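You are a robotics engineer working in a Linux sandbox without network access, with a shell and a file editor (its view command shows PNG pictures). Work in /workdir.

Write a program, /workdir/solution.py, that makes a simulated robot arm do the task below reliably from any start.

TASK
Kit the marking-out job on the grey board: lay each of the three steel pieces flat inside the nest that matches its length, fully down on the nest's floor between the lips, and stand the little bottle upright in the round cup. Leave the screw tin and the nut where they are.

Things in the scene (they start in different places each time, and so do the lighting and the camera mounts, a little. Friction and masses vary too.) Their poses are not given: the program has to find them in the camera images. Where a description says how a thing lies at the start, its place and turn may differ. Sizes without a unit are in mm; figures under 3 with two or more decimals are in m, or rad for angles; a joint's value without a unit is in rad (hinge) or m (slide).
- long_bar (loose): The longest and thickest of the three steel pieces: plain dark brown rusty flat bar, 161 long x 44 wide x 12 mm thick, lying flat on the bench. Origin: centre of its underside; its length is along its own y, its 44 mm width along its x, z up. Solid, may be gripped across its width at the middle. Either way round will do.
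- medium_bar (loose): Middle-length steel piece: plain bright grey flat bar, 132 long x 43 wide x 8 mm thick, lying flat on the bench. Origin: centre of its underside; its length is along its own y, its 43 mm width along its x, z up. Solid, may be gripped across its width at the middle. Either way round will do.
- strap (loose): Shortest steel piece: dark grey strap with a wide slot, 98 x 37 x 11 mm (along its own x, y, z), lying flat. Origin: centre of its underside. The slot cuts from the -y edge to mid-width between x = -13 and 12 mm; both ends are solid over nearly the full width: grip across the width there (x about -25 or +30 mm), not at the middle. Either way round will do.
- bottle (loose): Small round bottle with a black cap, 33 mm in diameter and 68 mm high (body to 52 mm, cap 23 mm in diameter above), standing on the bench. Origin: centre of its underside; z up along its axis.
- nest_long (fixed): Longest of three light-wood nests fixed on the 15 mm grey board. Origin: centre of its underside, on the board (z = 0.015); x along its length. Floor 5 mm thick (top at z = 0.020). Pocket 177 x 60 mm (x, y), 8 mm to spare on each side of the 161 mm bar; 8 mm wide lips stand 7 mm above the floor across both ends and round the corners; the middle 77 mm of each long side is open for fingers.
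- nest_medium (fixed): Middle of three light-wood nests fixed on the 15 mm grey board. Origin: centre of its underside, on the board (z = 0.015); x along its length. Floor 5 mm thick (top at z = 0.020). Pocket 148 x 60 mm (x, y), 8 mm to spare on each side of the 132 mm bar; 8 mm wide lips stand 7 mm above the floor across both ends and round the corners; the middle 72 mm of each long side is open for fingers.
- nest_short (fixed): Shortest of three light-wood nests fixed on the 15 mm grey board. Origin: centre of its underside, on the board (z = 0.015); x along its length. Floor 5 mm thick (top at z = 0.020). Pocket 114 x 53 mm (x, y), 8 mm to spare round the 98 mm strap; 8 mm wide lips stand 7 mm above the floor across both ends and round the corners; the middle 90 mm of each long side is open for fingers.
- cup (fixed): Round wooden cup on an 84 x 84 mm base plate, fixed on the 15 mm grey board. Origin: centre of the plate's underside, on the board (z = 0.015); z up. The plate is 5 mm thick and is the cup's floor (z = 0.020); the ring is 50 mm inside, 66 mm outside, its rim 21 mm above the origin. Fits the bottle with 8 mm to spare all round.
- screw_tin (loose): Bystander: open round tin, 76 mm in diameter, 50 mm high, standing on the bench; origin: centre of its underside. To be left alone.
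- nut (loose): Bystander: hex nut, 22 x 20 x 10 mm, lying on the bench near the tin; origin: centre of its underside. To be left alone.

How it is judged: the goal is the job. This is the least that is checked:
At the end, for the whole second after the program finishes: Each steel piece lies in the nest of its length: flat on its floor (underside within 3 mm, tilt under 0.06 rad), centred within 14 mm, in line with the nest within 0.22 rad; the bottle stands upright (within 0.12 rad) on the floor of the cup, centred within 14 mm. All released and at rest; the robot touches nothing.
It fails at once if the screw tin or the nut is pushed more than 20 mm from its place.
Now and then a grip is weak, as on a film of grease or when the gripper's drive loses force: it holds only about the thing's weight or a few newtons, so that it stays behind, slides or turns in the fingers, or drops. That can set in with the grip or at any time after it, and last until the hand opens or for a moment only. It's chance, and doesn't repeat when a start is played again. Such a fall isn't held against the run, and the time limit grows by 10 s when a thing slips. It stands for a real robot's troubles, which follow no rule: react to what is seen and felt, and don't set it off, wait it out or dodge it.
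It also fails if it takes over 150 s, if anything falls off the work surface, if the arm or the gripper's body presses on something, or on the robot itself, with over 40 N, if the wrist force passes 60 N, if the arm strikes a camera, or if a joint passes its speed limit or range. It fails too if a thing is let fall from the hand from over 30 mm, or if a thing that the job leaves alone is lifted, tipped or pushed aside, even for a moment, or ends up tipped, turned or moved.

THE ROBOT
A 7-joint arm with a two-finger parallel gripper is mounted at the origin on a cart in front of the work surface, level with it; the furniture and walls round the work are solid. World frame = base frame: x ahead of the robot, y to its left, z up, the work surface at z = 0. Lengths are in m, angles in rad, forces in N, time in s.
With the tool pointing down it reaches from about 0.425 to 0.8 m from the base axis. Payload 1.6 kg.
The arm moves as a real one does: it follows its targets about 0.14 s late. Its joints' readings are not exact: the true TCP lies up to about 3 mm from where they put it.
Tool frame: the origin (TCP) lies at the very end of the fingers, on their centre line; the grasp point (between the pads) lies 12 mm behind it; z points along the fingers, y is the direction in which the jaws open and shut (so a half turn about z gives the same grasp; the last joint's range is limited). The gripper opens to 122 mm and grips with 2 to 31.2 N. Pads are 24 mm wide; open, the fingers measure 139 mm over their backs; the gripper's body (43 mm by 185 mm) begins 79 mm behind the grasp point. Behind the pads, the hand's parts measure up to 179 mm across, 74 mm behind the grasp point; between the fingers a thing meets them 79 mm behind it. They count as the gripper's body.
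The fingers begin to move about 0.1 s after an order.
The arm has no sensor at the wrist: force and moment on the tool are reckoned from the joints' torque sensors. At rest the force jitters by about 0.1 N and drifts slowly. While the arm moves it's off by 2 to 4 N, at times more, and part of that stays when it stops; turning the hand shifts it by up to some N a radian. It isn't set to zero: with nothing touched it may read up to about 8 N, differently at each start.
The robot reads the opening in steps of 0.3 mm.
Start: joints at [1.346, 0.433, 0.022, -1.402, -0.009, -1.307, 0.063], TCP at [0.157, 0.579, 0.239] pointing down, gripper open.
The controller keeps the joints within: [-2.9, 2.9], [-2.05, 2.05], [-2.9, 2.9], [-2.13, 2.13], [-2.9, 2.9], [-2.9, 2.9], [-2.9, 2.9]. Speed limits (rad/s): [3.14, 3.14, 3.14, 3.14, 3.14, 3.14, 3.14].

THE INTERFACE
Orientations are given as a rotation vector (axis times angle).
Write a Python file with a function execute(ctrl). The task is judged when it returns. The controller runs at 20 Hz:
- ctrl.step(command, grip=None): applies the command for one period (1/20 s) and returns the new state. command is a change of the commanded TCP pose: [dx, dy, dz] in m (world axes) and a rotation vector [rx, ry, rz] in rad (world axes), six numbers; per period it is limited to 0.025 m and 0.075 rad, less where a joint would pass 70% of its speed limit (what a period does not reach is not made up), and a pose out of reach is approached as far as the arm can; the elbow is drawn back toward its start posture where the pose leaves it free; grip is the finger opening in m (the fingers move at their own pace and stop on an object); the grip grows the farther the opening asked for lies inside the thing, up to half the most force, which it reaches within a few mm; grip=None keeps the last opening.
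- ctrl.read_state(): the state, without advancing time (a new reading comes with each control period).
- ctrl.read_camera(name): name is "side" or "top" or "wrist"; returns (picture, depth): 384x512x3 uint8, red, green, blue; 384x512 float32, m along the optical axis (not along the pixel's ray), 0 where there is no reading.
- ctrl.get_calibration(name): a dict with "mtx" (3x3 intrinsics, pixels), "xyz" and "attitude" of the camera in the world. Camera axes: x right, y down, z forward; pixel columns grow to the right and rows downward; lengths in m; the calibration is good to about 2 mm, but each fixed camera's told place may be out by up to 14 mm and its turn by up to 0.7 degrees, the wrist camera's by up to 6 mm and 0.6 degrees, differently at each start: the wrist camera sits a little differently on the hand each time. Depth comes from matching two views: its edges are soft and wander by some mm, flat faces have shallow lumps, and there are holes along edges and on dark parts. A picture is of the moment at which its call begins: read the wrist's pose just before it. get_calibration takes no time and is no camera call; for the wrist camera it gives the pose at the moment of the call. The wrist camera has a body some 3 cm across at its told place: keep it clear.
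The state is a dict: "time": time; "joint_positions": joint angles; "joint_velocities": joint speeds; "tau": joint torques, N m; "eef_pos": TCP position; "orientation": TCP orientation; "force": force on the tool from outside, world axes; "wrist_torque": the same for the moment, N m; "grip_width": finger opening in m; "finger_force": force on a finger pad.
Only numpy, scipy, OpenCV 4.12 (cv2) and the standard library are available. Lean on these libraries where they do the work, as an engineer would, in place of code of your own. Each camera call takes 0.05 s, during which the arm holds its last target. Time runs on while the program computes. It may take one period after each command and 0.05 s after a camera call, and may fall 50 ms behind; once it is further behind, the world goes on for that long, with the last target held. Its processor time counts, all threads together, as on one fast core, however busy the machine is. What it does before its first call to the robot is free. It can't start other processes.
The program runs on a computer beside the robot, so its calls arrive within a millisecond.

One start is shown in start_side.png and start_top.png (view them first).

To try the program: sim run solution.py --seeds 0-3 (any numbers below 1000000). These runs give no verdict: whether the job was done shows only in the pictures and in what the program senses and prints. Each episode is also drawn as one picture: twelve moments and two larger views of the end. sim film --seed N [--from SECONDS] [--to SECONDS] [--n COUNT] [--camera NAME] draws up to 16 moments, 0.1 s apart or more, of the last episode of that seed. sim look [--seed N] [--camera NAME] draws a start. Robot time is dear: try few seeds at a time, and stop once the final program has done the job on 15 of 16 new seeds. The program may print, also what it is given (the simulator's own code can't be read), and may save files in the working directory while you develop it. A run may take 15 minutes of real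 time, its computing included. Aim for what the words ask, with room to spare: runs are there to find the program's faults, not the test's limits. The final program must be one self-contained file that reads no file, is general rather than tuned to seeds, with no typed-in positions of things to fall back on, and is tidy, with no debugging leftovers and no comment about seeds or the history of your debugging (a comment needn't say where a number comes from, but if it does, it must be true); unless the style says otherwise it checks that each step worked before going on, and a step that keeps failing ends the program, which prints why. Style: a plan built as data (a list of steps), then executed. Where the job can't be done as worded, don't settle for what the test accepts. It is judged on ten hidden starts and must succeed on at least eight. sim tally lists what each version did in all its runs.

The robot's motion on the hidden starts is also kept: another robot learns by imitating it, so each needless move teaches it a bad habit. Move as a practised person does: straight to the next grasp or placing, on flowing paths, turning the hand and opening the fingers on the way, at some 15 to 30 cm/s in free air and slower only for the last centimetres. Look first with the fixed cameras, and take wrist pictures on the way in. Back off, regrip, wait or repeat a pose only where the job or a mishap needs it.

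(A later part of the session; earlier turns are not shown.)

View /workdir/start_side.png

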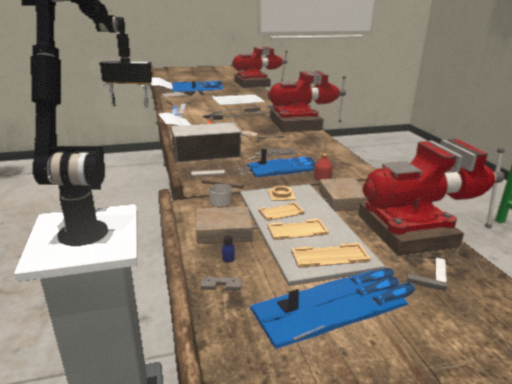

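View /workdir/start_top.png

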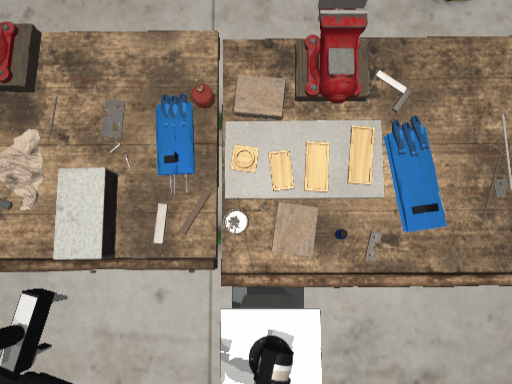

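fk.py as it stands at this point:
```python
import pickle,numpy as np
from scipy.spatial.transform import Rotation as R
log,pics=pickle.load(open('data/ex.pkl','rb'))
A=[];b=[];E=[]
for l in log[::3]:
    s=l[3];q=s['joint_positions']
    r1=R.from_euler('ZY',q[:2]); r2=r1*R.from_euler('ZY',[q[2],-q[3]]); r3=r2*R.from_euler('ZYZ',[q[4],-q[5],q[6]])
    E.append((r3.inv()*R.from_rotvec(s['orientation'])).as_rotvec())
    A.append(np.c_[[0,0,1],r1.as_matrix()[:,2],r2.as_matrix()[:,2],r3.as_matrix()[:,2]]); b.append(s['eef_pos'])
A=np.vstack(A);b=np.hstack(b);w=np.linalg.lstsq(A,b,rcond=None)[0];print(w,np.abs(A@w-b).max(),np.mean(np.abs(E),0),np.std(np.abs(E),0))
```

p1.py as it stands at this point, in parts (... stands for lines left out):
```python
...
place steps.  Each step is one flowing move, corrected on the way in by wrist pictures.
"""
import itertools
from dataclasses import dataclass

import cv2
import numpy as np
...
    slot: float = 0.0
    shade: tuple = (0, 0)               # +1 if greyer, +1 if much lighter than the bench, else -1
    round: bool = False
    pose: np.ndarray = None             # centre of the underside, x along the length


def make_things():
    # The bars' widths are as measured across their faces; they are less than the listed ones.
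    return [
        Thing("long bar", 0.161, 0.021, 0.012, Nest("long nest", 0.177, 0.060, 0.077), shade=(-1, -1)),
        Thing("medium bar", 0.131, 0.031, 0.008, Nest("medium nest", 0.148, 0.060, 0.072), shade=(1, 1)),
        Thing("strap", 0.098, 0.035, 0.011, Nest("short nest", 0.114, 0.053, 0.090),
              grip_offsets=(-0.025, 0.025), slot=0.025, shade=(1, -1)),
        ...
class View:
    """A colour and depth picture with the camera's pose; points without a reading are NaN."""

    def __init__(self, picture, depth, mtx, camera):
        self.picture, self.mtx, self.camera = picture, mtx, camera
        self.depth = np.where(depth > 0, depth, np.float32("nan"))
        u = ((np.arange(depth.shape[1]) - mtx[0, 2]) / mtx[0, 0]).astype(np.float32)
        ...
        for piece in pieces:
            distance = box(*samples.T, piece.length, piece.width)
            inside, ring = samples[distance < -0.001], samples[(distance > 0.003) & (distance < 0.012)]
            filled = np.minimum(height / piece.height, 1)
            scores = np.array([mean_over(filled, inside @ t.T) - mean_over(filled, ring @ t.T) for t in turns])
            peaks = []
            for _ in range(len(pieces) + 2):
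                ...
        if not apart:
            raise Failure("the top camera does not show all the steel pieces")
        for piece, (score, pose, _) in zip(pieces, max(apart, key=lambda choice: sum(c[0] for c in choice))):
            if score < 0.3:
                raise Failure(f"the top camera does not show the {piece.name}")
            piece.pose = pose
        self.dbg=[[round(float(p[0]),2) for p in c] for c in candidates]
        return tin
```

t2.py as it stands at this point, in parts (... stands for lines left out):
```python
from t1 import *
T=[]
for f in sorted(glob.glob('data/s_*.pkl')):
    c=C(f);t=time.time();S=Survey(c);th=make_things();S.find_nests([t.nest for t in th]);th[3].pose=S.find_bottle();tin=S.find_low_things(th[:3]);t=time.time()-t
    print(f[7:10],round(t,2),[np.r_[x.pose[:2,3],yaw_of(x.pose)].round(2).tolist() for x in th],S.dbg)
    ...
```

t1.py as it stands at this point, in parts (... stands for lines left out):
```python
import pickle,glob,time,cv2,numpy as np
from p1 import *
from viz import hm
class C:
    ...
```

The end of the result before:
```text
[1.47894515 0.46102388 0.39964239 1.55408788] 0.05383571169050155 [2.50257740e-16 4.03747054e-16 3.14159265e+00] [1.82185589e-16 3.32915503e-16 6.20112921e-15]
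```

```bash
cd /workdir; cat > fk.py <<'E'
import pickle,numpy as np
from scipy.spatial.transform import Rotation as R
log,pics=pickle.load(open('data/ex.pkl','rb'))
A=[];b=[]
for l in log:
    s=l[3];q=s['joint_positions'];r=R.identity();c=[np.eye(3)]
    for ax,a in zip('zyzyzyz',q*[1,1,1,-1,1,-1,1]): r=r*R.from_euler(ax,a); c.append(r.as_matrix())
    A.append(np.hstack([c[0][:,2:],c[2][:,2:],c[3][:,:1],c[4][:,[0,2]],c[5][:,:1],c[6][:,[0,2]]])); b.append(s['eef_pos'])
A=np.vstack(A);b=np.hstack(b);w=np.linalg.lstsq(A,b,rcond=None)[0];print(w.round(4),np.abs(A@w-b).max())
E
python3 fk.py
```

```text
[ 1.3732  0.5066 -0.0049  0.265   0.4235 -0.2215  0.0176  1.4413] 0.0480474813566836
```

```bash
cd /workdir; cat > fk.py <<'E'
import pickle,numpy as np,itertools
from scipy.spatial.transform import Rotation as R
log,pics=pickle.load(open('data/ex.pkl','rb'))
A=[];b=[]
for l in log:
    s=l[3];q=s['joint_positions'];r=R.identity();c=[np.eye(3)]
    for ax,a in zip('zyzyzyz',q*[1,1,1,-1,1,-1,1]): r=r*R.from_euler(ax,a); c.append(r.as_matrix())
    A.append(np.hstack(c)); b.append(s['eef_pos'])
A=np.vstack(A);b=np.hstack(b)
sel=[2,8,14]
for k in range(7):
    best=min((np.std(A[:,sel+[j]]@np.linalg.lstsq(A[:,sel+[j]],b,rcond=None)[0]-b),j) for j in range(24) if j not in sel); sel.append(best[1])
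    print(best,[(j//3,'xyz'[j%3]) for j in sel],np.linalg.lstsq(A[:,sel],b,rcond=None)[0].round(4))
E
python3 fk.py
```

```text
(np.float64(0.0037505309252963068), 16) [(0, 'z'), (2, 'z'), (4, 'z'), (5, 'y')] [-0.129   0.5173  0.3888 -0.0371]
(np.float64(0.00231903856922689), 4) [(0, 'z'), (2, 'z'), (4, 'z'), (5, 'y'), (1, 'y')] [-0.1138  0.5055  0.3999 -0.0757  0.0397]
(np.float64(0.0015112188515334537), 23) [(0, 'z'), (2, 'z'), (4, 'z'), (5, 'y'), (1, 'y'), (7, 'z')] [ 0.1773  0.5006  0.3998 -0.0806  0.0469  0.2869]
(np.float64(1.247987692875591e-15), 10) [(0, 'z'), (2, 'z'), (4, 'z'), (5, 'y'), (1, 'y'), (7, 'z'), (3, 'y')] [ 0.204   0.4919  0.4052 -0.0347  0.0647  0.3057 -0.063 ]
(np.float64(1.791296051572777e-16), 13) [(0, 'z'), (2, 'z'), (4, 'z'), (5, 'y'), (1, 'y'), (7, 'z'), (3, 'y'), (4, 'y')] [ 0.204   0.4919  0.4052 -0.0347  0.0647  0.3057 -0.0315 -0.0315]
(np.float64(2.092888475276139e-16), 17) [(0, 'z'), (2, 'z'), (4, 'z'), (5, 'y'), (1, 'y'), (7, 'z'), (3, 'y'), (4, 'y'), (5, 'z')] [ 0.204   0.4919  0.2026 -0.0347  0.0647  0.3057 -0.0315 -0.0315  0.2026]
(np.float64(1.6157613900551501e-16), 1) [(0, 'z'), (2, 'z'), (4, 'z'), (5, 'y'), (1, 'y'), (7, 'z'), (3, 'y'), (4, 'y'), (5, 'z'), (0, 'y')] [ 0.204   0.4919  0.2026 -0.0347  0.0647  0.3057 -0.0315 -0.0315  0.2026
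  0.    ]
```

```bash
cd /workdir; cat > p2.py <<'E'


class Obstacles:
    """A height map of all that stands on the bench, for keeping the hand clear of it."""

    CELL, ORIGIN, SHAPE = 0.004, np.array([-0.1, -1.0]), (325, 500)

    def __init__(self, cloud, hand_xy, tin, bottle):
        points = cloud[np.isfinite(cloud[..., 2])]
        along = np.clip(points[:, :2] @ hand_xy / (hand_xy @ hand_xy), 0, 1.1)
        robot = np.linalg.norm(points[:, :2] - along[:, None] * hand_xy, axis=1) < 0.14
        movable = np.linalg.norm(points[:, :2] - bottle.pose[:2, 3], axis=1) < 0.03
        points = points[~robot & ~movable]
        self.tin, self.bottle, self.shift = tin, bottle, np.zeros(2)
        heights = np.zeros(self.SHAPE, np.float32)
        np.maximum.at(heights, self.cells(points[:, :2]), points[:, 2])
        centre = tuple(int(c) for c in self.cells(tin)[::-1])
        heights = cv2.medianBlur(heights, 3)
        cv2.circle(heights, centre, int(TIN_RADIUS / self.CELL) + 1, TIN_HEIGHT, -1)
        self.maps = {False: cv2.dilate(heights, disc(1)), True: cv2.dilate(heights, disc(3))}

    def cells(self, xy):
        index = np.rint((xy - self.shift - self.ORIGIN) / self.CELL).astype(int)
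        return tuple(np.clip(index[..., i], 0, self.SHAPE[i] - 1) for i in range(2))

    def height(self, xy, wide=True, bottle=True):
        height = self.maps[wide][self.cells(xy)]
        if bottle:
            cap = apply(self.bottle.pose, np.array([0, 0, self.bottle.height]))
            near = np.linalg.norm(xy - cap[:2], axis=-1) < self.bottle.width / 2 + (0.015 if wide else 0.004)
            height = np.maximum(height, near * max(cap[2], self.bottle.width))
        return height


# ---------------------------------------------------------------- close looks with the wrist camera

def wrist_mount_error(view, hand):
    """Where the fingers appear less where they are, in the hand's frame."""
    points = view.points(hand)[view.depth < 0.19]
    pads = points[(points[:, 2] > 0.012) & (points[:, 2] < 0.035)]
    fingers = [pads[side * pads[:, 1] > 0] for side in (-1, 1)]
    if min(map(len, fingers)) < 200:
        raise Failure("the wrist camera does not show the fingers")
    front = np.percentile(pads[:, 0], 93)
    middle = np.mean([np.median(f[f[:, 0] < front - 0.004, 1]) for f in fingers])
    eye = (np.linalg.inv(hand) @ view.camera)[:3, 3]
    on_front = eye[2] + (points[:, 2] - eye[2]) * (front - eye[0]) / (points[:, 0] - eye[0])
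    return np.array([front - PAD_HALF, middle, np.percentile(on_front, 0.2)])


def settled_on_surface(view, frame, region, window):
    """The frame, moved and tilted onto the flat surface seen within the window above and below it."""
    points = view.points(frame, stride=3)
    points = points[region(points[..., 0], points[..., 1]) & (np.abs(points[..., 2]) < window)]
    if len(points) < 25:
        return None
    level = points[np.abs(points[:, 2] - np.median(points[:, 2])) < 0.0025]
    planes = [fit_plane(p, (0.003, 0.002, 0.0015)) for p in (level, points) if len(p) >= 10]
    plane = max(planes, key=lambda p: np.sum(np.abs(points[:, :2] @ p[:2] + p[2] - points[:, 2]) < 0.0015))
    return frame @ turned_onto(pose_of((0, 0, plane[2])), normal_of(plane))


def raised(pose, height):
    return pose @ pose_of((0, 0, height))


def template(part, x, y):
    """+1 on the top face of a thing or on a nest's lips, -1 on the lower ground close by."""
    if isinstance(part, Nest):
        pocket = box(x, y, part.length, part.width) if part.gap else np.hypot(x, y) - part.width / 2
        distance = np.maximum(np.abs(pocket - LIP_WIDTH / 2) - LIP_WIDTH / 2, part.gap / 2 - np.abs(x))
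    else:
        distance = np.hypot(x, y) - CAP / 2 if part.round else box(x, y, part.length, part.width)
    weights = np.clip(-distance / 0.001, -1, 1) * (distance < 0.005)
    if isinstance(part, Thing) and part.slot:
        weights *= np.abs(x) > part.slot / 2 + 0.002
    return weights.astype(np.float32)


def match(view, face, part, reach, turn, seen=0.55, cell=0.001, step=0.03):
    """Finds the part's top face in the plane of `face`, within `reach` and `turn` of it.

    Returns the face's pose and how well it agrees with the picture, or (None, 0)."""
    circular = part.length == part.width
    count = 0 if circular else int(np.ceil(turn / step))
    angles = step * np.arange(-count, count + 1)
    border = 0.007 + (LIP_WIDTH if isinstance(part, Nest) else 0)
    a, b = part.length / 2 + border, part.width / 2 + border
    half = [np.max(p * np.abs(np.cos(angles)) + q * np.abs(np.sin(angles))) for p, q in ((a, b), (b, a))]
    height = view.rectify(view.points(face)[..., 2], face, np.add(half, reach), cell, outside=np.nan)
    evidence = np.where(height < 0.004, np.clip((height + 0.0035) / 0.0015, -1, 1), 0).astype(np.float32)

    templates = [template(part, *grid_xy(half, cell, angle)) for angle in angles]
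    scores = np.array([cv2.matchTemplate(evidence, t, cv2.TM_CCORR) for t in templates])
    k, row, col = np.unravel_index(scores.argmax(), scores.shape)
    rows, cols = templates[k].shape
    known = np.sum(np.abs(evidence[row:row + rows, col:col + cols] * templates[k]))
    inner = 0 < row < scores.shape[1] - 1 and 0 < col < scores.shape[2] - 1
    if not inner or known < seen * np.abs(templates[k]).sum() or scores[k, row, col] < 0.75 * known:
        return None, 0.0

    def vertex(values, i):
        if not 0 < i < len(values) - 1:
            return i
        before, peak, after = values[i - 1:i + 2]
        return i + (after - before) / (2 * (2 * peak - before - after) + 1e-9)

    x = (vertex(scores[k, row], col) - (scores.shape[2] - 1) / 2) * cell
    y = (vertex(scores[k, :, col], row) - (scores.shape[1] - 1) / 2) * cell
    angle = (vertex(scores.max(axis=(1, 2)), k) - count) * step
    return face @ pose_of((x, y, 0), angle), scores[k, row, col] / known


def upright(pose):
    return turned_onto(pose, (0, 0, 1))


def locate_nest(view, nest, reach):
    """The nest's pose, its height taken from the board round it."""
    def board(x, y):
        return np.abs(box(x, y, nest.length, nest.width) - 0.04) < 0.025

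    ground = settled_on_surface(view, raised(nest.pose, BOARD - FLOOR), board, 0.007)
    if ground is None:
        return None
    face, _ = match(view, raised(ground, FLOOR - BOARD + nest.rim), nest, reach, 0.09, seen=0.4)
    return None if face is None else upright(raised(face, -nest.rim))


def locate_on_bench(view, thing, reach):
    """The pose of a thing that rests on the bench near where it is believed to be."""
    ground = settled_on_surface(view, thing.pose, lambda x, y: np.hypot(x, y) < 0.1, 0.007)
    if ground is None:
        return None
    face, _ = match(view, raised(ground, thing.height), thing, reach, 0.18, step=0.045)
    return None if face is None else upright(raised(face, -thing.height))


def locate_by_face(view, thing, pose, reach, window, seen=0.55, core=None):
    """The pose of a thing, tilt included, from its own top face, whatever it rests on."""
    def inside(x, y):
        return np.hypot(x, y) < CAP / 2 + 0.003 if thing.round else box(x, y, thing.length, thing.width) < -0.003

    face = settled_on_surface(view, raised(pose, thing.height), core or inside, window)
    if face is not None:
        face, _ = match(view, face, thing, reach, 0.09, seen)
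    return None if face is None else raised(face, -thing.height)


def locate_in_hand(view, thing, held):
    """The thing's pose in the hand's frame; `held` is where it was last."""
    pose = view.hand @ held
    if thing.round:
        found = locate_by_face(view, thing, pose, 0.012, 0.012, seen=0.4)
    else:
        pads = -held[0, 3]
        found = locate_by_face(view, thing, pose, (0.03, 0.005), 0.02, seen=0.25, core=lambda x, y: (
            (np.abs(y) < thing.width / 2 - 0.005) & (np.abs(x - pads - 0.01) < 0.03) & (np.abs(x) < thing.length / 2)))
    return None if found is None else np.linalg.inv(view.hand) @ found


def search_piece(view, piece):
    """Looks for the piece in any pose: each flat patch of about its size is tried as its top face."""
    points = view.points(stride=2)
    known = np.isfinite(points[..., 2]).astype(np.float32)
    weight = cv2.GaussianBlur(known, (0, 0), 1.0)
    points = cv2.GaussianBlur(np.nan_to_num(points), (0, 0), 1.0) / np.maximum(weight, 1e-6)[..., None]
    normals = np.cross(np.gradient(points, axis=0), np.gradient(points, axis=1))
    area = np.linalg.norm(normals, axis=2) + 1e-12
    normals /= area[..., None]
    bend = np.linalg.norm(cv2.dilate(normals, disc(1)) - cv2.erode(normals, disc(1)), axis=2)
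    flat = (bend < 0.45) & (np.abs(normals[..., 2]) > 0.7) & (weight > 0.5) & (points[..., 2] < view.hand[2, 3] - 0.01)
    best, best_score = None, 0.8
    for patch in blobs(flat, 60):
        if not 0.15 < area[patch].sum() / (piece.length * piece.width) < 2.5:
            continue
        centre = points[patch].mean(axis=0)
        plane = fit_plane(points[patch] - centre, (0.003, 0.0015))
        face = turned_onto(pose_of(centre + (0, 0, plane[2])), normal_of(plane))
        face, _ = match(view, face, piece, 0.05, np.pi / 2, cell=0.002, step=0.06)
        if face is not None:
            face, score = match(view, face, piece, 0.006, 0.06)
            if score > best_score:
                best, best_score = raised(face, -piece.height), score
    return best


def navy(picture):
    red, green, blue = np.moveaxis(picture.astype(np.float32), 2, 0)
    return (blue > 1.5 * green) & (blue > red + 12) & (green < 1.6 * red + 4)


def search_bottle(view, bottle):
    """Looks for the bottle in any pose by fitting a cylinder to its dark blue body."""
    points = view.points()
    patches = blobs(cv2.erode(navy(view.picture).astype(np.uint8), disc(1)), 250)
    if not patches:
        return None
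    body = points[max(patches, key=np.sum) & np.isfinite(view.depth)]
    if len(body) < 150:
        return None
    body = body[::len(body) // 300 + 1].astype(float)
    radius, middle = bottle.width / 2, np.median(body, axis=0)
    behind = middle - view.camera[:3, 3]
    middle = middle + 0.6 * radius * behind / np.linalg.norm(behind)

    def distance(p, cloud, length, radius):
        axis = p[3:] / np.linalg.norm(p[3:])
        along = (cloud - p[:3]) @ axis
        out = np.linalg.norm(cloud - p[:3] - along[:, None] * axis, axis=1)
        return np.maximum(out - radius, np.abs(along) - length / 2)

    axes = [(0, 0, 1)] + [(np.cos(a), np.sin(a), 0) for a in np.arange(3) * np.pi / 3]
    fit = min((least_squares(distance, np.r_[middle, axis], args=(body, BODY_HEIGHT, radius), loss="soft_l1",
                             f_scale=0.001, x_scale=[0.01] * 3 + [0.5] * 3, max_nfev=20) for axis in axes),
              key=lambda f: f.cost)
    if np.median(np.abs(fit.fun)) > 0.002:
        return None
    centre, axis = fit.x[:3], fit.x[3:] / np.linalg.norm(fit.x[3:])
    dark = points[(view.picture.max(axis=2) < 70) & ~navy(view.picture) & np.isfinite(view.depth)]

    def cap_points(axis):
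        cap = np.r_[centre + axis * bottle.height / 2, axis]
        return np.sum(np.abs(distance(cap, dark, bottle.height - BODY_HEIGHT - 0.004, CAP / 2)) < 0.0025)

    axis = axis * np.sign(axis[2]) if abs(axis[2]) > 0.5 else max(axis, -axis, key=cap_points)
    shoulder = centre + axis * np.percentile((body - centre) @ axis, 98)
    return turned_onto(pose_of(shoulder - BODY_HEIGHT * axis), axis)


def free_opening(view, hand, thing):
    """How far the fingers may open round the thing without meeting what lies beside it."""
    points = view.points(hand, stride=2)
    ceiling = view.hand[2, 3] - hand[2, 3] - 0.004
    beside = ((np.abs(points[..., 0]) < PAD_HALF + 0.003) & (np.abs(points[..., 1]) > thing.width / 2 + 0.006)
              & (points[..., 2] > 0.002) & (points[..., 2] < ceiling) & (view.depth > 0.185))
    gaps = np.sort(np.abs(points[beside][:, 1]))
    return 2 * (gaps[6] - FINGER - 0.002) if len(gaps) > 6 else np.inf


def way_out(view, thing):
    """How far a piece must be drawn along its length to come out from under anything above it."""
    points = view.points(thing.pose, stride=2)
    above = points[(box(points[..., 0], points[..., 1], thing.length, thing.width) < 0.003)
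                   & (points[..., 2] > thing.height + 0.012) & (points[..., 2] < 0.04)]
    above = above[np.abs(above[:, 0]) > 0.015]
    if len(above) < 15:
        return np.zeros(3)
    side = np.sign(np.median(above[:, 0]))
    return -side * (thing.length / 2 - np.percentile(side * above[:, 0], 5) + 0.008) * thing.pose[:3, 0]


# ---------------------------------------------------------------- the arm
#
# The hand's frame is the tool frame turned over, so that its z points up, away from the
# fingertips.  A "state" is that frame as six numbers: x, y, z, yaw, pitch, roll.

TURN_OVER = np.diag([1.0, -1.0, -1.0, 1.0])
HEIGHT = np.array([0, 0, 1.0, 0, 0, 0])


def state_of(hand):
    """Yaw is taken near the arm's own heading, so that turns stay within the last joint's range."""
    yaw, pitch, roll = Rotation.from_matrix(hand[:3, :3]).as_euler("ZYX")
    heading = np.arctan2(hand[1, 3], hand[0, 3])
    return np.r_[hand[:3, 3], heading + wrap(yaw - heading), pitch, roll]


def span(change):
    """The size of a change of state, a turn counted as the distance it takes as long to travel."""
    return max(np.linalg.norm(change[:3]), 0.24 * np.linalg.norm(change[3:]))


def strain(hand):
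    """Zero for a pose that the arm takes with ease; grows toward its limits."""
    shoulder, upper, fore, tool = 0.204, 0.492, 0.405, 0.306
    wrist = hand[:3, 3] + tool * hand[:3, 2] - (0, 0, shoulder)
    cosine = (wrist @ wrist - upper ** 2 - fore ** 2) / (2 * upper * fore)
    elbow = np.arccos(np.clip(cosine, -1, 1))
    lean = np.arctan2(np.hypot(*wrist[:2]), wrist[2]) - np.arctan2(fore * np.sin(elbow), upper + fore * np.cos(elbow))
    forearm = pose_of(yaw=np.arctan2(wrist[1], wrist[0]), pitch=lean + elbow)
    fifth, sixth, last = Rotation.from_matrix((forearm.T @ hand @ np.diag([-1, 1, -1, 1]))[:3, :3]).as_euler("ZYZ")
    return sum(max(excess, 0) for excess in (
        5 * (elbow - 2.07), 0.5 - elbow, abs(fifth) - 1.4, 0.55 - sixth, sixth - 1.7, 3 * (abs(last) - 2.5)))


def hand_points(opening):
    """Points on the underside of the fingers, the gripper's body and the wrist camera."""
    fingers = [(x, side * (opening / 2 + out), z) for x in (-PAD_HALF, PAD_HALF) for side in (-1, 1)
               for out, z in ((0, 0), (FINGER, 0), (0.02, 0.055))]
    body = [(x, y, 0.086) for x in (-0.022, 0.022) for y in np.linspace(-0.093, 0.093, 11)]
    camera = [(0.079 + x, 0.017 + y, 0.133) for x in (-0.018, 0.018) for y in (-0.018, 0.018)]
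    return np.array(fingers + body + camera)


def outline_points(thing):
    count = int(thing.length / 0.02) + 2
    return np.array([(x, y, 0) for x in np.linspace(-thing.length / 2, thing.length / 2, count)
                     for y in (-thing.width / 2, thing.width / 2)])


def progress(length, speed, start=0.45, stop=0.5):
    """The share of a stroke done in each period: smooth ramps of the given durations, steady between."""
    duration = length / speed + (start + stop) / 2
    squeeze = min(np.sqrt(length / speed / ((start + stop) / 2)), 1.0)
    if squeeze < 1:
        squeeze = max(squeeze, 0.35)
        duration = squeeze * (start + stop)
    count = int(np.ceil(duration / DT))
    t = (np.arange(count) + 0.5) * duration / count
    ramp = np.minimum(np.minimum(t / start, (duration - t) / stop) / squeeze, 1)
    speeds = np.sin(np.pi / 2 * ramp) ** 1.5
    return speeds / speeds.sum()


def stroke(change, speed, **ramps):
    return np.outer(progress(span(change), speed, **ramps), change)


def overlay(first, second, delay=0):
    """Two runs of steps added together, the second starting `delay` periods later."""
    total = np.zeros((max(len(first), delay + len(second)), 6))
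    total[:len(first)] += first
    total[delay:delay + len(second)] += second
    return total


class Arm:
    """Plays a queue of small steps.  Strokes are laid over one another, so the motion flows."""

    LAG = 3                             # periods by which the arm trails its target

    def __init__(self, ctrl):
        self.ctrl = ctrl
        self.reading = ctrl.read_state()
        self.target = np.r_[START_TARGET, state_of(self.hand)[3], 0, 0]
        self.sent = self.target.copy()
        self.trail = [self.target] * (self.LAG + 1)
        self.queue = np.zeros((0, 6))
        self.trim = np.zeros(6)
        self.opening = self.width
        self.mount_error = np.zeros(3)
        view = self.picture()
        self.mount_error = wrist_mount_error(view, view.hand)

    @property
    def hand(self):
        return pose_from_rotvec(self.reading["eef_pos"], self.reading["orientation"]) @ TURN_OVER

    @property
    def width(self):
        return self.reading["grip_width"]

    @property
    def goal(self):
        return self.target + self.queue.sum(axis=0)

    def add(self, steps, delay=0):
        self.queue = overlay(self.queue, steps, delay)

    def advance(self):
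        if len(self.queue):
            self.target, self.queue = self.target + self.queue[0], self.queue[1:]
        self.trail = self.trail[1:] + [self.target]

    def tick(self, lead=0.0):
        self.advance()
        change = self.target + lead * self.queue[:1].sum(axis=0) + self.trim - self.sent
        change /= max(1.0, np.linalg.norm(change[:3]) / 0.0245, np.linalg.norm(change[3:]) / 0.07)
        before, after = Rotation.from_euler("ZYX", [self.sent[3:], self.sent[3:] + change[3:]])
        self.sent = self.sent + change
        self.reading = self.ctrl.step(np.r_[change[:3], (after * before.inv()).as_rotvec()], self.opening)

    def brake(self):
        """Replaces whatever is queued by a short stop."""
        self.queue = np.outer([0.8, 0.55, 0.3, 0.1], self.queue[:1].sum(axis=0))

    def yield_to_contact(self):
        """Stops, and lets the target fall back to where the hand is."""
        self.queue = np.zeros((0, 6))
        self.target = self.target + HEIGHT * (self.hand[2, 3] - self.target[2])

    def picture(self):
        self.reading = self.ctrl.read_state()
        calibration, hand = self.ctrl.get_calibration("wrist"), self.hand
        camera = pose_from_rotvec(calibration["xyz"] - hand[:3, :3] @ self.mount_error, calibration["attitude"])
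        return View(*self.ctrl.read_camera("wrist"), calibration["mtx"], camera, hand)

    def look(self):
        """A wrist picture on the move; the period it takes is spread over the steps either side."""
        self.tick(lead=0.5)
        view = self.picture()
        self.advance()
        return view


# ---------------------------------------------------------------- the steps of the job

class Mishap(Exception):
    """A step went wrong in a way that finding the thing again and redoing it may mend."""


class Job:
    SPEED, LIFT_SPEED, LOWER_SPEED = 0.26, 0.20, 0.18
    CRUISE, CLEARANCE = 0.065, 0.015    # least height in transit, and the margin over obstacles
    TIP_GAP = 0.0015                    # fingertips above the surface that a piece lies on
    CONTACT = 12.0                      # N that count as having met something

    def __init__(self, ctrl):
        self.things = make_things()
        *pieces, self.bottle = self.things
        survey = Survey(ctrl)
        self.arm = Arm(ctrl)
        survey.find_nests([thing.nest for thing in self.things])
        self.bottle.pose = survey.find_bottle()
        tin = survey.find_low_things(pieces)
        self.obstacles = Obstacles(survey.cloud, self.arm.hand[:2, 3], tin, self.bottle)
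        self.seen = set()               # things and nests that the wrist camera has located
        self.disturbed = set()          # things that may no longer lie flat on the bench
        self.load = self.held = None    # the thing in the hand, and its pose in the hand's frame
        self.grip_width = 0.0

    # ------------------------------------------------------------ choosing poses

    def intrusion(self, hand, opening):
        """How deep the gripper's body and the camera would reach into the surroundings."""
        points = hand_points(opening)
        points = apply(hand, points[points[:, 2] > 0.06])
        return max(0.0, np.max(self.obstacles.height(points[:, :2], wide=False, bottle=False) + 0.003 - points[:, 2]))

    def cost(self, hand, opening):
        turn = np.abs(state_of(hand)[3:] - self.arm.goal[3:]).sum()
        return 300 * self.intrusion(hand, opening) + 5 * strain(hand) + 0.2 * turn

    def grasps(self, thing):
        """The hand's possible poses in the thing's frame."""
        if not thing.round:
            offsets = thing.grip_offsets
            if thing in self.disturbed and not thing.slot:
                offsets = (0.0, -0.02, 0.02)
            return [pose_of((offset, 0, self.TIP_GAP), yaw) for offset in offsets for yaw in (0, np.pi)]
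        if tilt_of(thing.pose) < 0.12:
            return [pose_of((0, 0, 0.025), yaw) for yaw in np.arange(24) * np.pi / 12]
        axis, grasps = thing.pose[:3, 2], []
        centre = apply(thing.pose, np.array([0, 0, 0.038]))
        for share, side in itertools.product((0.35, 0.5, 0.65), (1, -1)):
            lean = share * tilt_of(thing.pose)
            hand = pose_of(centre, np.arctan2(side * axis[1], side * axis[0]), side * lean)
            hand = raised(hand, -0.009)
            grasps.append(np.linalg.inv(thing.pose) @ hand)
        return grasps

    def placings(self, thing, held):
        """The hand's possible poses in the nest's frame."""
        yaws = np.arange(24) * np.pi / 12 if thing.round else (0, np.pi)
        return [pose_of(yaw=yaw) @ np.linalg.inv(held) for yaw in yaws]

    def best_grasp(self, thing, view=None):
        opening = thing.width + 0.024

        def cost(grasp):
            hand = thing.pose @ grasp
            total = self.cost(hand, opening)
            if not thing.round:
                # With the piece's middle ahead of the pads the camera sees most of it.
                total += 0.3 * (np.linalg.inv(grasp)[0, 3] < 0) + (0 if thing.slot else 20 * abs(grasp[0, 3]))
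            if not thing.round or tilt_of(thing.pose) > 0.12:
                total += 5 * min(strain(thing.nest.pose @ p) for p in self.placings(thing, np.linalg.inv(grasp)))
            if view is not None:
                total += 200 * max(0.0, thing.width + 0.008 - free_opening(view, hand, thing))
            elif thing.round:
                total += 20 * self.obstacles.height(apply(hand, hand_points(opening)[:12])[:, :2], bottle=False).max()
            return total

        return min(self.grasps(thing), key=cost)

    def hemmed_in(self, thing):
        """Whether something tall stands where the gripper's body would be."""
        return not thing.round and self.intrusion(thing.pose @ self.best_grasp(thing), thing.width) > 0

    # ------------------------------------------------------------ moving

    def body_points(self):
        points = hand_points(max(self.arm.opening, self.arm.width))
        return np.vstack([points, apply(self.held, outline_points(self.load))]) if self.load else points

    def least_heights(self, states):
        """For each state, the lowest the hand may be."""
        points = np.einsum("nij,pj->npi", Rotation.from_euler("ZYX", states[:, 3:]).as_matrix(), self.body_points())
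        ground = self.obstacles.height(points[..., :2] + states[:, None, :2], bottle=self.load is not self.bottle)
        return (ground - points[..., 2]).max(axis=1) + self.CLEARANCE

    def add_when_clear(self, steps, ends):
        """Queues the steps as early as keeps the hand clear, except straight above the given end states."""
        arm = self.arm
        for delay in range(len(arm.queue) + 1):
            states = arm.target + np.cumsum(overlay(arm.queue, steps, delay), axis=0)
            off = np.min([np.linalg.norm((states - end) * (1, 1, 0, 0.08, 0.08, 0.08), axis=1) for end in ends], axis=0)
            moving = states[delay:][off[delay:] > 0.004]
            if not len(moving) or np.all(moving[:, 2] >= self.least_heights(moving) - 0.002):
                break
        arm.add(steps, delay)

    def ground_track(self, start, goal):
        """Level steps to above the goal: straight, or bowed to stay in reach and keep a load off the tin."""
        change = (goal - start) * (1 - HEIGHT)
        u = np.linspace(0, 1, 40)[:, None]
        outward = (start + goal)[:2] / np.linalg.norm((start + goal)[:2])
        tin = self.obstacles.tin + self.obstacles.shift
        tracks = []
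        for bow in np.arange(0, 0.16, 0.015):
            track = start + u * change + 4 * u * (1 - u) * bow * np.r_[outward, 0, 0, 0, 0]
            room = np.linalg.norm(track[:, :2], axis=1) - REACH[0]
            if self.load:
                outline = apply(self.held, outline_points(self.load))[:, :2] @ (1, 1j)
                outline = (track[:, :2] @ (1, 1j))[:, None] + np.exp(1j * track[:, 3:4]) * outline
                room = np.minimum(room, np.abs(outline - tin @ (1, 1j)).min(axis=1) - TIN_RADIUS - 0.015)
            tracks.append((max(0.0, min(room[0], room[-1], 0.0) - room.min()) + 0.15 * bow, track))
        track = min(tracks, key=lambda t: t[0])[1]
        along = np.r_[0, np.cumsum([span(step) + 1e-9 for step in np.diff(track, axis=0)])]
        done = np.r_[0, np.cumsum(progress(along[-1], self.SPEED))] * along[-1]
        return np.diff(np.array([np.interp(done, along, column) for column in track.T]).T, axis=0)

    def travel(self, goal, above=0.04):
        """Queues the way to a point over the goal: up, across and down to it as one curve."""
        arm = self.arm
        start = arm.goal
        track = self.ground_track(start, goal)
        cruise = max(self.CRUISE, goal[2] + above, self.least_heights(start + np.cumsum(track, axis=0)).max())
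        rise = cruise - start[2]
        if rise > 0:
            arm.add(stroke(HEIGHT * rise, self.LIFT_SPEED))
        self.add_when_clear(track, (arm.target, start, goal))
        if rise < 0:
            pace = min(-rise / max(len(track) * DT - 0.5, 0.1), self.LOWER_SPEED)
            self.add_when_clear(stroke(HEIGHT * rise, pace), (start, goal))

    def tick(self):
        self.arm.tick()
        if self.load and self.arm.width < (CAP if self.load.round else self.grip_width) - 0.004:
            raise Mishap("it slipped from the fingers")

    def wait(self, seconds):
        for _ in range(round(seconds / DT)):
            self.tick()

    def run(self, left=0):
        while len(self.arm.queue) > left:
            self.tick()

    def steer(self, goal):
        self.arm.add(stroke((goal - self.arm.goal) * (1 - HEIGHT), 0.12, start=0.35, stop=0.35))

    def approach(self, rough, aim):
        """Brings the hand to the pose that `aim` reads from wrist pictures taken on the way in.

        Returns how far above that pose the hand was stopped by a contact (0 without one)."""
        arm = self.arm
        self.travel(state_of(rough))
        while span((arm.goal - arm.target) * (1 - HEIGHT)) > 0.03 or arm.target[2] - arm.goal[2] > 0.05:
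            self.tick()
        for _ in range(3):
            hand = aim(arm.look())
            if hand is not None:
                break
            self.wait(0.3)
        else:
            raise Mishap("the wrist camera does not show it where expected")
        goal = state_of(hand)
        self.steer(goal)
        self.add_when_clear(stroke(goal - arm.goal, self.LOWER_SPEED, start=0.35, stop=0.7), (goal,))

        forces = [arm.reading["force"][2]]
        while arm.target[2] - goal[2] > 0.035:
            self.tick()
            forces.append(arm.reading["force"][2])
            if forces[-1] - np.median(forces) > self.CONTACT:
                return self.stop_at_contact(goal)
        hand = aim(arm.look())
        if hand is not None:
            goal, rough = state_of(hand), goal
            if span(goal - rough) > 0.006:
                arm.brake()
                self.steer(goal)
                arm.add(stroke(goal - arm.goal, self.LOWER_SPEED), delay=max(len(arm.queue) - 3, 0))
            else:
                arm.add(stroke(goal - rough, 0.05, start=0.4, stop=0.4))
        for _ in range(len(arm.queue) + 1):
            self.tick()
            if arm.reading["force"][2] - np.median(forces) > self.CONTACT:
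                return self.stop_at_contact(goal)
        return 0.0

    def stop_at_contact(self, goal):
        self.arm.yield_to_contact()
        return max(self.arm.hand[2, 3] - goal[2], 0.0)

    def lift(self, height, delay=0):
        self.arm.add(stroke(HEIGHT * height, self.LIFT_SPEED, start=0.35), delay)

    def update(self, part, pose):
        """Records a wrist sighting; the first one also shows how far the whole survey is off."""
        if not self.seen:
            self.obstacles.shift = pose[:2, 3] - part.pose[:2, 3]
            for other in self.things + [thing.nest for thing in self.things]:
                other.pose[:2, 3] += self.obstacles.shift
        self.seen.add(part)
        part.pose = pose

    def sight(self, view, thing):
        """Updates the thing's pose from the picture; False if it is not to be seen there."""
        if thing not in self.disturbed:
            pose = locate_on_bench(view, thing, 0.012 if thing in self.seen else 0.032)
        elif thing.round and tilt_of(thing.pose) > 0.12:
            pose = thing.pose
        else:
            pose = locate_by_face(view, thing, thing.pose, 0.012, 0.005)
            if pose is not None and (thing.round or tilt_of(pose) < 0.03):
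                pose = upright(pose)
        if pose is not None:
            self.update(thing, pose)
        return pose is not None

    # ------------------------------------------------------------ steps

    def push_clear(self, piece):
        """Slides a piece sideways, away from something tall, with the hand edge-on to that."""
        arm, opening = self.arm, 0.06

        def clear_after(side):
            for distance in np.arange(0.005, 0.08, 0.005):
                hand = piece.pose @ pose_of((0, side * distance, 0)) @ grasp
                if self.intrusion(hand, piece.width) == 0:
                    return distance + 0.01
            return np.inf

        grasp = self.best_grasp(piece)
        side = min((-1, 1), key=clear_after)
        distance, gap = clear_after(side), 0.005
        if np.isinf(distance):
            raise Failure(f"there is no room for the hand at the {piece.name}")
        behind = -side * (piece.width / 2 + PAD_HALF + gap)
        push = min((pose_of((0, behind, self.TIP_GAP + PAD_HALF * np.sin(lean)), side * np.pi / 2, lean)
                    for lean in (0.2, 0.4)), key=lambda p: self.cost(piece.pose @ p, opening))
        arm.opening = opening
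        if self.approach(piece.pose @ push, lambda view: piece.pose @ push if self.sight(view, piece) else None) > 0.003:
            raise Mishap("the hand met something on the way down")
        direction = side * piece.pose[:3, 1]
        arm.add(stroke(np.r_[direction * (distance + gap), 0, 0, 0], 0.08))
        rest = arm.reading["force"]
        while len(arm.queue):
            self.tick()
            if (rest - arm.reading["force"]) @ direction > self.CONTACT:
                raise Mishap("it does not slide")
        piece.pose[:3, 3] += direction * distance
        self.seen.discard(piece)
        arm.add(stroke(np.r_[-0.004 * direction, 0, 0, 0], 0.05))
        self.lift(self.CRUISE - arm.goal[2], delay=1)

    def pick(self, thing):
        arm = self.arm
        grasp = self.best_grasp(thing, thing.last_view)
        arm.opening = thing.width + 0.024
        slide = np.zeros(3)

        def aim(view):
            nonlocal slide
            before = thing.pose
            if not self.sight(view, thing):
                return None
            hand = thing.pose @ grasp
            arm.opening = np.clip(free_opening(view, hand, thing), thing.width + 0.005, arm.opening)
            if not thing.round and thing not in self.disturbed:
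                slide = max(slide, way_out(view, thing), key=np.linalg.norm)
            return hand

        if self.approach(thing.pose @ grasp, aim) > 0.003:
            raise Mishap("the hand met something on the way down")
        arm.opening = 0.0
        for _ in range(20):
            self.tick()
            if arm.reading["finger_force"] > 8 or arm.width < thing.width - 0.006:
                break
        if abs(arm.width - thing.width) > 0.005:
            raise Mishap(f"the fingers closed to {arm.width * 1000:.0f} mm")
        self.load, self.grip_width = thing, arm.width
        self.held = np.linalg.inv(arm.hand) @ thing.pose
        self.held[1, 3] = 0.0
        self.disturbed.add(thing)
        if slide.any():
            self.lift(0.005)
            arm.add(stroke(np.r_[slide, 0, 0, 0], 0.15), delay=2)
        self.lift(self.CRUISE - 0.02, delay=max(len(arm.queue) - 4, 0))
        while arm.hand[2, 3] < thing.pose[2, 3] + grasp[2, 3] + 0.002 and len(arm.queue):
            self.tick()

    def place(self, thing):
        arm, nest = self.arm, thing.nest
        placings = self.placings(thing, self.held)
        choice = min(range(len(placings)), key=lambda i: self.cost(nest.pose @ placings[i], thing.width))

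        def hand_at_nest():
            hand = nest.pose @ self.placings(thing, self.held)[choice]
            tips = apply(hand, hand_points(thing.width)[:12])[:, 2].min()
            floor = nest.pose[2, 3] + (nest.rim + 0.002 if thing.round else 0.0005)
            hand[2, 3] += max(floor - tips, 0.0)
            return hand

        def aim(view):
            pose = locate_nest(view, nest, 0.008 if nest in self.seen else 0.025)
            if pose is not None:
                self.update(nest, pose)
            held = locate_in_hand(view, thing, self.held)
            if held is not None:
                self.held = held
            return hand_at_nest() if nest in self.seen else None

        if self.approach(hand_at_nest(), aim) > 0.004:
            raise Mishap("it met something on the way down")
        self.tick()
        thing.pose = arm.hand @ self.held
        self.load, arm.opening = None, thing.width + 0.014
        while arm.width < self.grip_width + 0.002:
            self.tick()
        self.lift(self.CRUISE + (0.005 if thing.round else -0.02))

    def check(self, thing):
        """Confirms, as the hand rises from it, that the thing lies in its nest."""
        self.run(left=6)
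        view = self.arm.look()
        pose = locate_by_face(view, thing, upright(thing.pose), 0.012, 0.006)
        if pose is not None:
            thing.pose = pose
        if pose is None or not self.seated(thing):
            raise Mishap("it does not lie properly in its nest")

    @staticmethod
    def seated(thing):
        nest = thing.nest
        relative = np.linalg.inv(nest.pose) @ thing.pose
        x, y, z = np.abs(relative[:3, 3])
        if thing.round:
            return np.hypot(x, y) < 0.011 and z < 0.003 and tilt_of(relative) < 0.1
        return x < 0.009 and y < 0.009 and z < 0.0022 and tilt_of(relative) < 0.04 and abs(wrap(yaw_of(relative), np.pi)) < 0.05

    def find(self, thing):
        """Looks for a thing that is not where it should be, round about its last known place."""
        arm = self.arm
        search = search_bottle if thing.round else search_piece
        self.disturbed.add(thing)
        arm.opening = max(arm.opening, 0.09)
        centre = thing.pose[:2, 3]
        for dx, dy, z in ((0, 0, 0.11), (0, 0, 0.22), (0, 0.2, 0.22), (-0.15, 0, 0.22), (0, -0.2, 0.22), (0.15, 0, 0.22)):
            xy = centre + (dx, dy)
            xy *= np.clip(np.linalg.norm(xy), REACH[0] + 0.02, REACH[1] - 0.06) / np.linalg.norm(xy)
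            self.travel(state_of(pose_of((*xy, z), arm.goal[3])), above=0.0)
            self.run()
            pose = None
            for _ in range(8):
                self.wait(0.15)
                view = arm.look()
                pose, before = search(view, thing), pose
                if pose is None or (before is not None and np.linalg.norm(pose[:3, 3] - before[:3, 3]) < 0.003):
                    break
            if pose is not None:
                thing.pose, thing.last_view = pose, view
                return
        raise Failure(f"the {thing.name} is nowhere to be seen")

    # ------------------------------------------------------------ the plan

    def steps_for(self, thing):
        actions = [self.push_clear] * self.hemmed_in(thing) + [self.pick, self.place, self.check]
        return [Step(action, thing) for action in actions]

    def plan(self):
        """All the steps, in the order that makes the way shortest; pieces to be pushed clear come last."""
        late = [thing for thing in self.things if self.hemmed_in(thing)]

        def way(order):
            stops = [self.arm.goal[:2]] + [part.pose[:2, 3] for thing in order for part in (thing, thing.nest)]
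            return np.linalg.norm(np.diff(stops, axis=0), axis=1).sum()

        early = itertools.permutations(thing for thing in self.things if thing not in late)
        return [step for thing in min((list(order) + late for order in early), key=way) for step in self.steps_for(thing)]

    def let_go(self, thing):
        """After a mishap: stops, sets down whatever is still held, and frees the fingers."""
        arm = self.arm
        arm.brake()
        if self.load:
            thing.pose, self.load = arm.hand @ self.held, None
        arm.opening = thing.width + 0.014
        if arm.width > thing.width - 0.006:
            self.wait(0.25)

    def carry_out(self, steps):
        mishaps = dict.fromkeys(self.things, 0)
        while steps:
            action, thing = steps.pop(0)
            try:
                action(thing)
            except Mishap as mishap:
                print(f"{action.__name__} {thing.name}: {mishap}")
                mishaps[thing] += 1
                if mishaps[thing] > 4:
                    raise Failure(f"the {thing.name} keeps going wrong: {mishap}") from None
                self.let_go(thing)
                self.find(thing)
                redo = [] if self.seated(thing) else self.steps_for(thing)
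                steps = redo + [step for step in steps if step.thing is not thing]
        self.run()
        self.wait(0.15)


def execute(ctrl):
    try:
        job = Job(ctrl)
        job.carry_out(job.plan())
    except Failure as failure:
        print(f"Stopped: {failure}")
    else:
        print("Done: all three pieces lie in their nests and the bottle stands in the cup.")
E
python3 - <<'E'
s=open('p1.py').read()+open('p2.py').read()
s=s.replace("from dataclasses import dataclass\n","from collections import namedtuple\nfrom dataclasses import dataclass\n").replace("from scipy.spatial","from scipy.optimize import least_squares\nfrom scipy.spatial")
s=s.replace("mtx, camera):\n        self.picture, self.mtx, self.camera = picture, mtx, camera","mtx, camera, hand=None):\n        self.picture, self.mtx, self.camera, self.hand = picture, mtx, camera, hand")
s=s.replace("# centre of the underside, x along the length\n","# centre of the underside, x along the length\n    last_view: object = None            # the picture in which it was found after a mishap\n")
s=s.replace("class Mishap(","Step = namedtuple(\"Step\", \"action thing\")\n\n\nclass Mishap(")
s=s.replace("            before = thing.pose\n","")
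s=s.replace("        self.dbg=[[round(float(p[0]),2) for p in c] for c in candidates]\n","")
s=s.replace("            filled = np.minimum(height / piece.height, 1)\n","""            filled = np.minimum(height / piece.height, 1) + 0.5 * piece.shade[0] * grey
            filled -= np.clip(height - piece.height - 0.003, 0, 0.008) / 0.008
""").replace("if score < 0.3:","if score < 0.25:")
s=s.replace('''"long bar", 0.161''','''"long bar", 0.160''').replace('''"medium bar", 0.131''','''"medium bar", 0.130''')
open('solution.py','w').write(s)
E
sed -i 's/from p1 import/from solution import/' t1.py; sed -i 's/,S.dbg//' t2.py; python3 t2.py >/dev/null
cat > mk.py <<'E'
import sys
# dev.py = solution.py + logging harness
s=open('solution.py').read()
s+='''

import pickle as _pk, time as _tm
FAULT=%s
_execute=execute
_EV=[]
class _Ctrl:
    def __init__(s,c): s.c=c; s.log=[]; s.pics=[]; s.force_open=0; s.job=None; s.fired=set(); s.t0=None
    def step(s,cmd,g=None):
        j=s.job; t=s.c.read_state()['time']
        if j and j.load and j.load.name in FAULT and j.load.name not in s.fired:
            s.t0=s.t0 or t
            when,ins,n=FAULT[j.load.name]
            if t-s.t0>when: s.fired.add(j.load.name); s.force_open=n; s.g=j.grip_width+ins; _EV.append('%%.2f INJECT'%%t)
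        elif not (j and j.load): s.t0=None
        if s.force_open: s.force_open-=1; g=s.g
        r=s.c.step(cmd,g); s.log.append((j.arm.target.copy() if j else None,g,r)); return r
    def read_state(s): return s.c.read_state()
    def get_calibration(s,n): return s.c.get_calibration(n)
    def read_camera(s,n):
        st=s.c.read_state(); c=s.c.get_calibration(n); r=s.c.read_camera(n); s.pics.append((n,st,c)+tuple(r)); return r
_C=None
def _f(p): return None if p is None else np.round(np.r_[p[:3,3]*1000,yaw_of(p),tilt_of(p)],3).round(3).tolist() and '%%.1f %%.1f %%.1f y%%.3f t%%.3f'%%(*(p[:3,3]*1000),yaw_of(p),tilt_of(p))
def _ev(m): _EV.append('%%.2f #%%d %%s'%%(_C.read_state()['time'],len(_C.pics)-1,m))
def _wrap(n):
    f=globals()[n]
    def g(*a,**k):
        r=f(*a,**k); _ev('  %%s %%s %%s'%%(n,getattr(a[1],'name',''),_f(r) if r is None or np.ndim(r)==2 else np.round(r,4))); return r
    globals()[n]=g
for _n in 'locate_nest locate_on_bench locate_in_hand search_piece search_bottle way_out wrist_mount_error'.split(): _wrap(_n)
def _wm(n):
    f=getattr(Job,n)
    def g(self,t,*a):
        _C.job=self
        if n=='stop_at_contact':
            r=f(self,t); _ev('CONTACT %%.4f'%%r); return r
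        _ev('%%s %%s %%s'%%(n,t.name,_f(t.nest.pose if n=='place' else t.pose)))
        try: return f(self,t,*a)
        except Mishap as e: _ev('MISHAP %%s'%%e); raise
        finally:
            if n=='check': print(t.name,'in nest:',_f(np.linalg.inv(t.nest.pose)@t.pose))
            if n=='pick': _ev('  width %%.4f held %%s'%%(self.arm.width,_f(self.held)))
    g.__name__=n; setattr(Job,n,g)
for _n in 'pick place check find push_clear stop_at_contact'.split(): _wm(_n)
def execute(ctrl):
    global _C
    _C=_Ctrl(ctrl)
    key='%%d'%%(ctrl.get_calibration('top')['xyz'][0]*1e8); print('key',key)
    try: _execute(_C)
    finally: _pk.dump((_C.log,_C.pics,_EV),open('/workdir/data/k_%%s.pkl'%%key,'wb'))
'''%(sys.argv[1] if len(sys.argv)>1 else '{}')
open('dev.py','w').write(s)
E
cat > go.sh <<'E'
python3 mk.py "${2:-{\}}"; sim run dev.py --seeds $1 > run.log; python3 - <<'P'
import re,os
t=open('run.log').read()
for blk in re.split(r'(?m)^(?=seed \d+:)',t):
    m=re.search(r'seed (\d+):.*?key (\d+)',blk,re.S)
    if m and os.path.exists(f'data/k_{m[2]}.pkl'): os.rename(f'data/k_{m[2]}.pkl',f'data/r_{m[1]}.pkl')
P
grep -v -e 'key ' -e printed: run.log | sed 's/(forces smoothed.*limit)//'
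E
cat > ev.py <<'E'
import pickle,sys
for s in sys.argv[1:]: print('--',s); print('\n'.join(pickle.load(open(f'data/r_{s}.pkl','rb'))[2]))
E
cat > t3.py <<'E'
from t1 import *
for f in sorted(glob.glob('data/s_*.pkl')):
    t=time.time(); j=Job(C(f)); p=j.plan(); print(f[7:10],round(time.time()-t,2),(j.arm.mount_error*1000).round(1),[(a.__name__[:4],t.name) for a,t in p if a.__name__ in('pick','push_clear')])
E
python3 t3.py
```

View /workdir/a.png

```text
000 0.2 [-3.3 -2.6  5.4] [('pick', 'bottle'), ('pick', 'strap'), ('pick', 'long bar'), ('pick', 'medium bar')]
001 0.17 [-2.6  3.4  5. ] [('pick', 'bottle'), ('pick', 'long bar'), ('pick', 'medium bar'), ('pick', 'strap')]
002 0.18 [-4.8 -1.5  4.4] [('pick', 'bottle'), ('pick', 'strap'), ('pick', 'medium bar'), ('pick', 'long bar')]
Traceback (most recent call last):
  File "/workdir/t3.py", line 3, in <module>
    t=time.time(); j=Job(C(f)); p=j.plan(); print(f[7:10],round(time.time()-t,2),(j.arm.mount_error*1000).round(1),[(a.__name__[:4],t.name) for a,t in p if a.__name__ in('pick','push_clear')])
                                  ~~~~~~^^
  File "/workdir/solution.py", line 1091, in plan
    return [step for thing in min((list(order) + late for order in early), key=way) for step in self.steps_for(thing)]
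                                                                                                ~~~~~~~~~~~~~~^^^^^^^
  File "/workdir/solution.py", line 1079, in steps_for
    actions = [self.push_clear] * self.hemmed_in(thing) + [self.pick, self.place, self.check]
              ~~~~~~~~~~~~~~~~~~^~~~~~~~~~~~~~~~~~~~~~~
TypeError: can't multiply sequence by non-int of type 'numpy.bool'
```

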